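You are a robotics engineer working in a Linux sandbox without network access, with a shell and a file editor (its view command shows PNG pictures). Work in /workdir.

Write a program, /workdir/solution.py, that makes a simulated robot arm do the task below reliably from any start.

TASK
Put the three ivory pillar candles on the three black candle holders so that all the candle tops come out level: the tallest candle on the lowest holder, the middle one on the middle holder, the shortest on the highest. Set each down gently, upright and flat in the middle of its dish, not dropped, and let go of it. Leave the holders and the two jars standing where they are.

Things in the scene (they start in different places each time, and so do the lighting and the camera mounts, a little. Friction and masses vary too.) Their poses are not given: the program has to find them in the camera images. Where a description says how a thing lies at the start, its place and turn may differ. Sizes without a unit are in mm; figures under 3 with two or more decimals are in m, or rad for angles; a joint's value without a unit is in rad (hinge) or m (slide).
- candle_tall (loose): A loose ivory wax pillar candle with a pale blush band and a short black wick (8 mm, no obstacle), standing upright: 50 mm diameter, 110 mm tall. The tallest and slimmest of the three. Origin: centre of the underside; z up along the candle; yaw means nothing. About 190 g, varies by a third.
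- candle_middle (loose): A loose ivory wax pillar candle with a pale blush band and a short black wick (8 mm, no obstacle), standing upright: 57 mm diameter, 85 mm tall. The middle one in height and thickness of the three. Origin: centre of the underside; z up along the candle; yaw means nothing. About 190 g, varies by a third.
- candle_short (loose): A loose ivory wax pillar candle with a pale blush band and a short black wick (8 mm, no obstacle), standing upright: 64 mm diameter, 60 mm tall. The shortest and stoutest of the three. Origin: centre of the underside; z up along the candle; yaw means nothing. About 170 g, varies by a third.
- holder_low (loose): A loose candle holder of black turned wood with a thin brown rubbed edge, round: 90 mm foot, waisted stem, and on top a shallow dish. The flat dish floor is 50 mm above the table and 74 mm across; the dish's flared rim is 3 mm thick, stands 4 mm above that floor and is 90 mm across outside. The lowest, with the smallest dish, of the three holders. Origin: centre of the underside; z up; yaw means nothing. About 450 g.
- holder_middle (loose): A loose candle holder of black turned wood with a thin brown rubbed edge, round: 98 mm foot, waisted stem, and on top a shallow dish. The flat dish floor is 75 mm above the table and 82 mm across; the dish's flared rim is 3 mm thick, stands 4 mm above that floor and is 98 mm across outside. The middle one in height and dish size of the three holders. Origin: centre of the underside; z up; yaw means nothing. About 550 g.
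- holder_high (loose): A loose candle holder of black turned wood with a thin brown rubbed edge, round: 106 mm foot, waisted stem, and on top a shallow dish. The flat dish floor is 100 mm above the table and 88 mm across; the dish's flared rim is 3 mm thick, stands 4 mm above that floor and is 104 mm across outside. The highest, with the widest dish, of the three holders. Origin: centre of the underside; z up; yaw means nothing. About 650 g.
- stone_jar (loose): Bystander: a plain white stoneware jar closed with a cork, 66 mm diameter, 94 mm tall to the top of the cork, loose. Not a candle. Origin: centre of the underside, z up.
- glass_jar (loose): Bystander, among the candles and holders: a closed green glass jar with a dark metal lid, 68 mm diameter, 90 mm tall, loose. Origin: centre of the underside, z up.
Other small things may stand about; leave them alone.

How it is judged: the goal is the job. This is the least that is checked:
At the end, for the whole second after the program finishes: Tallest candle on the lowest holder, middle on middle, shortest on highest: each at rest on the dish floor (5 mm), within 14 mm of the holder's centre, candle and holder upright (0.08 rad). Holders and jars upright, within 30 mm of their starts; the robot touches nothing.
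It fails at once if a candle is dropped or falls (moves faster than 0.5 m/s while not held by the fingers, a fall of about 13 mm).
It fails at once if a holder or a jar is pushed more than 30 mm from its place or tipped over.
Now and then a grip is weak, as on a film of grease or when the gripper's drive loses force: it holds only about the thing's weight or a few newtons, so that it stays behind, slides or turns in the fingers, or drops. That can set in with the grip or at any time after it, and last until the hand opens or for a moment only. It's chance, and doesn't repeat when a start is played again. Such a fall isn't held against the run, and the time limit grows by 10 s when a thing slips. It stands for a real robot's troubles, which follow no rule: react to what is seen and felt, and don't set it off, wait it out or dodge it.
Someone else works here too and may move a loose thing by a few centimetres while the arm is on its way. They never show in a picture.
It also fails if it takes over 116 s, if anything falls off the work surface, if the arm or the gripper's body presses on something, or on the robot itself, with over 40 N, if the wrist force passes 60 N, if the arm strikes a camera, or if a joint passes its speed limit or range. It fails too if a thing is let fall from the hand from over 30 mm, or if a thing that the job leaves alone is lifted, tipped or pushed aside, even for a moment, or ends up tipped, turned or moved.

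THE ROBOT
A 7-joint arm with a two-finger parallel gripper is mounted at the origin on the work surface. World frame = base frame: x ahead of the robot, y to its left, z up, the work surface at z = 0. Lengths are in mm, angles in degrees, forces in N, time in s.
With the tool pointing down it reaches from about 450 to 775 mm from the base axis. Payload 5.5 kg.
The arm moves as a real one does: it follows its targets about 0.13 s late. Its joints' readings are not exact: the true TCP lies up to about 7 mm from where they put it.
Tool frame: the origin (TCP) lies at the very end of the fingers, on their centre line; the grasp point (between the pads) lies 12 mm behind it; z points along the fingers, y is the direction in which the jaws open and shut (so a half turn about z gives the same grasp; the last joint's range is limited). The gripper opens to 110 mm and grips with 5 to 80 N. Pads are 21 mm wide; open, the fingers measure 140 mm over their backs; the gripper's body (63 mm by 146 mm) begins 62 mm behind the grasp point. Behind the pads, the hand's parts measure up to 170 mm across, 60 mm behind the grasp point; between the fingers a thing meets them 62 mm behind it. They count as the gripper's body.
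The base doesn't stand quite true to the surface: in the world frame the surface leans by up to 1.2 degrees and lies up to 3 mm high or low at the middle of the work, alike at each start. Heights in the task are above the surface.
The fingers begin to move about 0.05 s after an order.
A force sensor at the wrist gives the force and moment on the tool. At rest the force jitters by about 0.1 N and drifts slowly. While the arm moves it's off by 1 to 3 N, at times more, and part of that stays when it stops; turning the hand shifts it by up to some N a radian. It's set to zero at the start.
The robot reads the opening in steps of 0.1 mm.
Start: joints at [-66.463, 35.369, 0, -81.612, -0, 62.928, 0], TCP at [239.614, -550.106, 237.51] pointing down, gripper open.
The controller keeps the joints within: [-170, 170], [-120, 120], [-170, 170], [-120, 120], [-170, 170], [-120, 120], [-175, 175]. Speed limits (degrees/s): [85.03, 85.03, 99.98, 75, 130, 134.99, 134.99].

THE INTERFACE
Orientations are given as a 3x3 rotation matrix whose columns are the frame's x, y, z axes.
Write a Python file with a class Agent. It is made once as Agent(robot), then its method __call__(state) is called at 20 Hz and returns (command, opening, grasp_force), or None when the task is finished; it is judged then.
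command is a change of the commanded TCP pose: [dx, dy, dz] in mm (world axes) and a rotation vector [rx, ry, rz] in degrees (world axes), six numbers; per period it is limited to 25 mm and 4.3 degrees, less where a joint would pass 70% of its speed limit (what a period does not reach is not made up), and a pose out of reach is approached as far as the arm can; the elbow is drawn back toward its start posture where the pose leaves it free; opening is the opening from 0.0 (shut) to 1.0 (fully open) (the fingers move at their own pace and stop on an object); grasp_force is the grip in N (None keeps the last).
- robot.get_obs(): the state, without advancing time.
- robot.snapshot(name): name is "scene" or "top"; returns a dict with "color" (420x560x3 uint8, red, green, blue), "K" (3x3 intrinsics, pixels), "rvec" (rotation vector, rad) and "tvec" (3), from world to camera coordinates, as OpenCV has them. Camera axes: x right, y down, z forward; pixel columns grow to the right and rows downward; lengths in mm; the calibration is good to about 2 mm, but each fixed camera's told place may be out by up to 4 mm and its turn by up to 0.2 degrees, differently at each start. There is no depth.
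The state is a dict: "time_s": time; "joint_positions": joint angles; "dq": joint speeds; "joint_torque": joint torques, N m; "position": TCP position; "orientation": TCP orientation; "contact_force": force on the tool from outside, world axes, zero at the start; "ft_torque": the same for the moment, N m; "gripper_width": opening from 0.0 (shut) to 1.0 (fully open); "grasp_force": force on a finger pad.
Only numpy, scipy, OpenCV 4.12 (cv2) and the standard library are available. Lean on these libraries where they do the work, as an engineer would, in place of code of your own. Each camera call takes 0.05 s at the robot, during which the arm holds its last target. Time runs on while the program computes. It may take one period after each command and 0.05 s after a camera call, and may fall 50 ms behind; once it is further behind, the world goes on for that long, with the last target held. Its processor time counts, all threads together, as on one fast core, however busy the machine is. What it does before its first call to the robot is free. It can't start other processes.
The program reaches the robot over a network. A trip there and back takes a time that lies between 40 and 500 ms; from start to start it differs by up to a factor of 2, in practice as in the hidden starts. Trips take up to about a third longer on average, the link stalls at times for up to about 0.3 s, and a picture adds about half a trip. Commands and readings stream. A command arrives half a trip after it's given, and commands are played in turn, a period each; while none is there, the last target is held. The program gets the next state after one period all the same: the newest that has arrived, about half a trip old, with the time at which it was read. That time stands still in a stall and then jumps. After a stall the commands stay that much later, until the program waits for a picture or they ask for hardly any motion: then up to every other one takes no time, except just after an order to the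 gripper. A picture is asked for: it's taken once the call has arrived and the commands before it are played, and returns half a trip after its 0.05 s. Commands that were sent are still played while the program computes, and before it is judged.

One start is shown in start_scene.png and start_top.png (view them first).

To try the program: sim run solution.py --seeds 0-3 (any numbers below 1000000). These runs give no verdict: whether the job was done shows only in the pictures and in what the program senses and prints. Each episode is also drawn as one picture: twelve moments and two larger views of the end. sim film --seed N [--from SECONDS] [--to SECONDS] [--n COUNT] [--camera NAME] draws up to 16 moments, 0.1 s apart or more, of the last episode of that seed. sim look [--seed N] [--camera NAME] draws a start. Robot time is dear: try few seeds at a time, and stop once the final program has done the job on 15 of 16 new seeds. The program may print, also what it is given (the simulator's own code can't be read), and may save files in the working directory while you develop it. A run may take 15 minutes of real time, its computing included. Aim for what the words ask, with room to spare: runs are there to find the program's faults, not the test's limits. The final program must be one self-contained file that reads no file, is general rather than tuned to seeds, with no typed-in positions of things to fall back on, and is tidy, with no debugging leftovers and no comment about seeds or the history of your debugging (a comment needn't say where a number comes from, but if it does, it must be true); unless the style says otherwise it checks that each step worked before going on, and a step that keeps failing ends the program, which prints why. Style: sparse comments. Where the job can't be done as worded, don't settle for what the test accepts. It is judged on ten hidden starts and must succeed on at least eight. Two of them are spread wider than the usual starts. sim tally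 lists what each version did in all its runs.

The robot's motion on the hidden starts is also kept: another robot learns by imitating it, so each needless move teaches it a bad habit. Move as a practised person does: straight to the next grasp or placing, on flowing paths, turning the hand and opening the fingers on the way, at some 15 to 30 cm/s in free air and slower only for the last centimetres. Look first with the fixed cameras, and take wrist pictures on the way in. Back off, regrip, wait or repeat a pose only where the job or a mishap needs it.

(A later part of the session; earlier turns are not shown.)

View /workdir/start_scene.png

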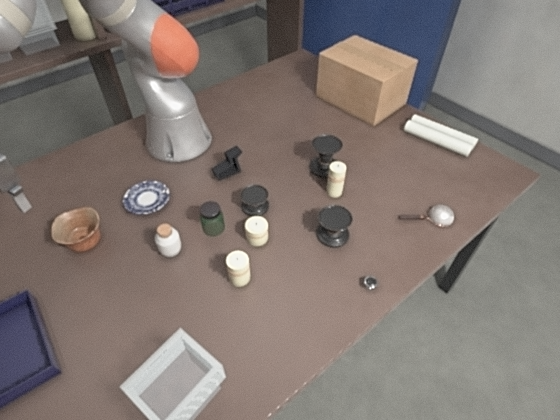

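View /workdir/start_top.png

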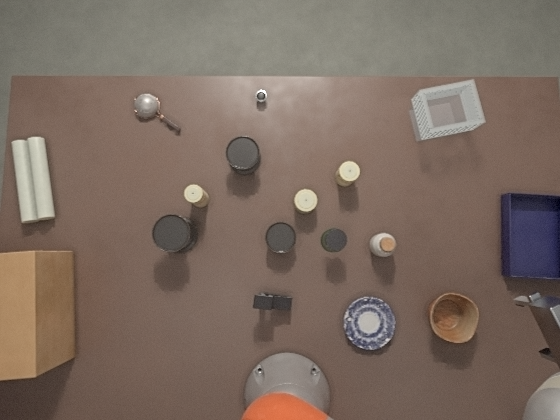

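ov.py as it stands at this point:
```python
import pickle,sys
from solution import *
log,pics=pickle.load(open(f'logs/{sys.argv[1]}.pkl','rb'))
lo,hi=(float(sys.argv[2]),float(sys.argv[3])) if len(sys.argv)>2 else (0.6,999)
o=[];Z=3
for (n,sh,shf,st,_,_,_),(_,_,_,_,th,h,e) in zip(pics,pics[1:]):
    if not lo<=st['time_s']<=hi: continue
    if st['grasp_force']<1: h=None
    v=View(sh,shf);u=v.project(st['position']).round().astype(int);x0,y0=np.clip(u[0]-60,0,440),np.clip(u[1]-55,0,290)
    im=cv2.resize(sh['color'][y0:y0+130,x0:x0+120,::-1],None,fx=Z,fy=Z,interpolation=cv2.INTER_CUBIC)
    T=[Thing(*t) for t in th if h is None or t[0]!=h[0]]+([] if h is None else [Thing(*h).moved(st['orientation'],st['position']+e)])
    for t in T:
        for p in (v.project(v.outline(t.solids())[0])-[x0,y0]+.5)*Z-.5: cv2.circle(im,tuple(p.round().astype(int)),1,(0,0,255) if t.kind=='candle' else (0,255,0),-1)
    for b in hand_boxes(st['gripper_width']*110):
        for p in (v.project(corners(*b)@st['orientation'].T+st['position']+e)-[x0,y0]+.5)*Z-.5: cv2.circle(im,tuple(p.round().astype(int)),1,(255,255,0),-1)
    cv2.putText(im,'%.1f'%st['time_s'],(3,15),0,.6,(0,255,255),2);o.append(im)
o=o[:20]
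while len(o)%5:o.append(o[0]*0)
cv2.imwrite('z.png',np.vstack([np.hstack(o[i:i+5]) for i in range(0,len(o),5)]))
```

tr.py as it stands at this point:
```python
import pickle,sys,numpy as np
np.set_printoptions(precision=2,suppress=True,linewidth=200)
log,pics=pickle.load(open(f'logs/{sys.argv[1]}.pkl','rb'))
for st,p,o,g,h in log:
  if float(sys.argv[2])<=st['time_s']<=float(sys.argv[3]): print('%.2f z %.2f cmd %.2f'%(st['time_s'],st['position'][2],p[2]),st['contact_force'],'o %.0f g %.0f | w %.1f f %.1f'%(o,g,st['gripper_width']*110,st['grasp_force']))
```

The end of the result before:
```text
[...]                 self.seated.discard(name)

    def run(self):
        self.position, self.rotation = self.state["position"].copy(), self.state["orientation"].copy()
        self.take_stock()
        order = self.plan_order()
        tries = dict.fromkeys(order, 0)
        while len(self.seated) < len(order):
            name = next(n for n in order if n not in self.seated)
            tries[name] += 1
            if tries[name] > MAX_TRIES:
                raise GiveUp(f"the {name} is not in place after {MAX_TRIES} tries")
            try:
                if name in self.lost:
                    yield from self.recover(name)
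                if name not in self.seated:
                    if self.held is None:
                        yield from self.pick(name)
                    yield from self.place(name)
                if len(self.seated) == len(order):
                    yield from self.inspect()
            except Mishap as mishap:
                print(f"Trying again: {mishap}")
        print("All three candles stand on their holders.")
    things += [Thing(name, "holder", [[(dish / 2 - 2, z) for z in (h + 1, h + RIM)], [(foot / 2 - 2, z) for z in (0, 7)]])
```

```bash
cd /workdir; python3 ov.py 22 22 42; cp z.png z2.png; python3 ov.py 21 15 36; python3 -c "
import cv2,numpy as np;cv2.imwrite('z.png',np.vstack([cv2.imread('z.png'),cv2.imread('z2.png')]))"; python3 tr.py 20 13.6 15.3; python3 tr.py 18 23.8 24.5
```

View /workdir/z.png

```text
13.64 z 131.90 cmd 116.73 [ 0.87  0.7  -2.18] o 0 g 18 | w 49.5 f 18.0
13.69 z 126.98 cmd 115.38 [ 0.84 -0.49 -1.36] o 0 g 18 | w 49.5 f 18.0
13.74 z 123.14 cmd 114.44 [ 0.57 -0.46 -2.49] o 0 g 18 | w 49.5 f 18.0
13.79 z 120.37 cmd 113.78 [-0.34 -0.45 -3.08] o 0 g 6 | w 49.5 f 18.0
13.83 z 118.57 cmd 113.28 [-0.29 -0.93 -1.84] o 0 g 6 | w 49.5 f 18.0
13.88 z 116.84 cmd 112.78 [-0.3  -0.15 -1.58] o 0 g 6 | w 49.7 f 6.0
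13.93 z 115.52 cmd 112.28 [ 0.2   0.27 -2.09] o 0 g 6 | w 49.7 f 6.0
13.98 z 114.55 cmd 111.78 [ 0.04 -0.19 -1.93] o 0 g 6 | w 49.7 f 6.0
14.04 z 113.71 cmd 111.78 [-1.17 -1.65  5.4 ] o 0 g 6 | w 49.7 f 6.0
14.09 z 113.30 cmd 111.78 [ 0.77 -0.27  0.63] o 0 g 6 | w 49.7 f 6.0
14.14 z 112.70 cmd 111.78 [-0.1  -0.31  0.43] o 0 g 6 | w 49.7 f 6.0
14.19 z 112.22 cmd 111.28 [-0.79 -0.14  0.19] o 0 g 6 | w 49.2 f 5.9
14.24 z 111.96 cmd 110.78 [-0.21 -0.13  0.7 ] o 0 g 6 | w 49.2 f 6.0
14.29 z 111.85 cmd 110.28 [-0.12 -0.05  0.74] o 0 g 6 | w 49.2 f 6.0
14.34 z 111.74 cmd 109.78 [-0.19 -0.19  0.89] o 0 g 6 | w 49.2 f 6.0
14.39 z 111.47 cmd 109.28 [-0.03 -0.27  1.  ] o 0 g 6 | w 49.2 f 6.0
14.44 z 111.07 cmd 108.78 [-0.21 -0.56  0.84] o 0 g 6 | w 49.2 f 6.0
14.49 z 110.61 cmd 108.28 [-0.2  -0.37  0.75] o 0 g 6 | w 49.2 f 6.0
14.54 z 110.12 cmd 107.78 [ 0.09 -0.41  0.82] o 0 g 6 | w 49.2 f 6.0
14.59 z 109.63 cmd 107.28 [ 0.13 -0.53  0.76] o 0 g 6 | w 49.2 f 6.0
14.64 z 109.13 cmd 106.78 [-0.06 -0.16  0.57] o 0 g 6 | w 49.2 f 6.0
14.68 z 108.72 cmd 106.28 [-0.07 -0.17  0.34] o 0 g 6 | w 49.2 f 6.0
14.74 z 108.14 cmd 105.78 [ 0.22 -0.04  0.3 ] o 0 g 6 | w 49.2 f 6.0
14.79 z 107.63 cmd 105.28 [ 0.26 -0.17  0.44] o 0 g 6 | w 49.2 f 6.0
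14.84 z 107.13 cmd 104.78 [ 0.26 -0.01  0.43] o 0 g 6 | w 49.2 f 6.0
14.89 z 106.64 cmd 104.78 [-0.78 -0.37  0.56] o 0 g 6 | w 49.2 f 6.0
14.94 z 106.14 cmd 104.78 [ 0.12 -0.54  0.34] o 0 g 6 | w 49.2 f 6.0
14.99 z 105.64 cmd 104.78 [-0.14 -0.47  0.42] o 0 g 6 | w 49.2 f 6.0
15.04 z 105.21 cmd 104.78 [-0.08 -0.35  0.2 ] o 76 g 6 | w 49.2 f 6.0
15.23 z 104.80 cmd 104.78 [-0.07 -0.17  0.77] o 76 g 6 | w 49.2 f 6.0
15.28 z 104.79 cmd 104.78 [ 0.04 -0.14  0.65] o 76 g 6 | w 49.2 f 6.0
23.84 z 145.49 cmd 119.00 [ 0.08 -0.74 -2.46] o 0 g 18 | w 49.4 f 18.0
23.89 z 139.77 cmd 114.58 [ 0.08  0.24 -2.44] o 0 g 18 | w 49.4 f 18.0
23.93 z 134.90 cmd 111.86 [-1.91 -0.85 -2.51] o 0 g 18 | w 49.4 f 18.0
23.99 z 128.01 cmd 110.11 [ 0.62 -0.89 -3.28] o 0 g 18 | w 49.4 f 18.0
24.04 z 122.41 cmd 108.36 [ 0.92  0.31 -3.68] o 0 g 18 | w 49.4 f 18.0
24.09 z 117.71 cmd 107.01 [ 0.62 -1.31 -3.68] o 0 g 18 | w 49.4 f 18.0
24.14 z 114.15 cmd 106.06 [ 0.12 -0.77 -3.01] o 0 g 18 | w 49.4 f 18.0
24.19 z 111.56 cmd 105.40 [ 0.03 -0.94 -3.22] o 0 g 6 | w 49.4 f 18.0
24.24 z 109.96 cmd 105.40 [-8.94  0.16 36.39] o 0 g 6 | w 49.4 f 18.0
24.29 z 108.49 cmd 105.40 [-3.33 -1.8  11.73] o 0 g 6 | w 49.6 f 6.0
24.34 z 107.24 cmd 105.40 [-2.32 -2.36 12.11] o 0 g 6 | w 49.6 f 6.0
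24.39 z 106.46 cmd 105.40 [-2.28 -2.51 12.25] o 76 g 6 | w 49.6 f 6.0
```

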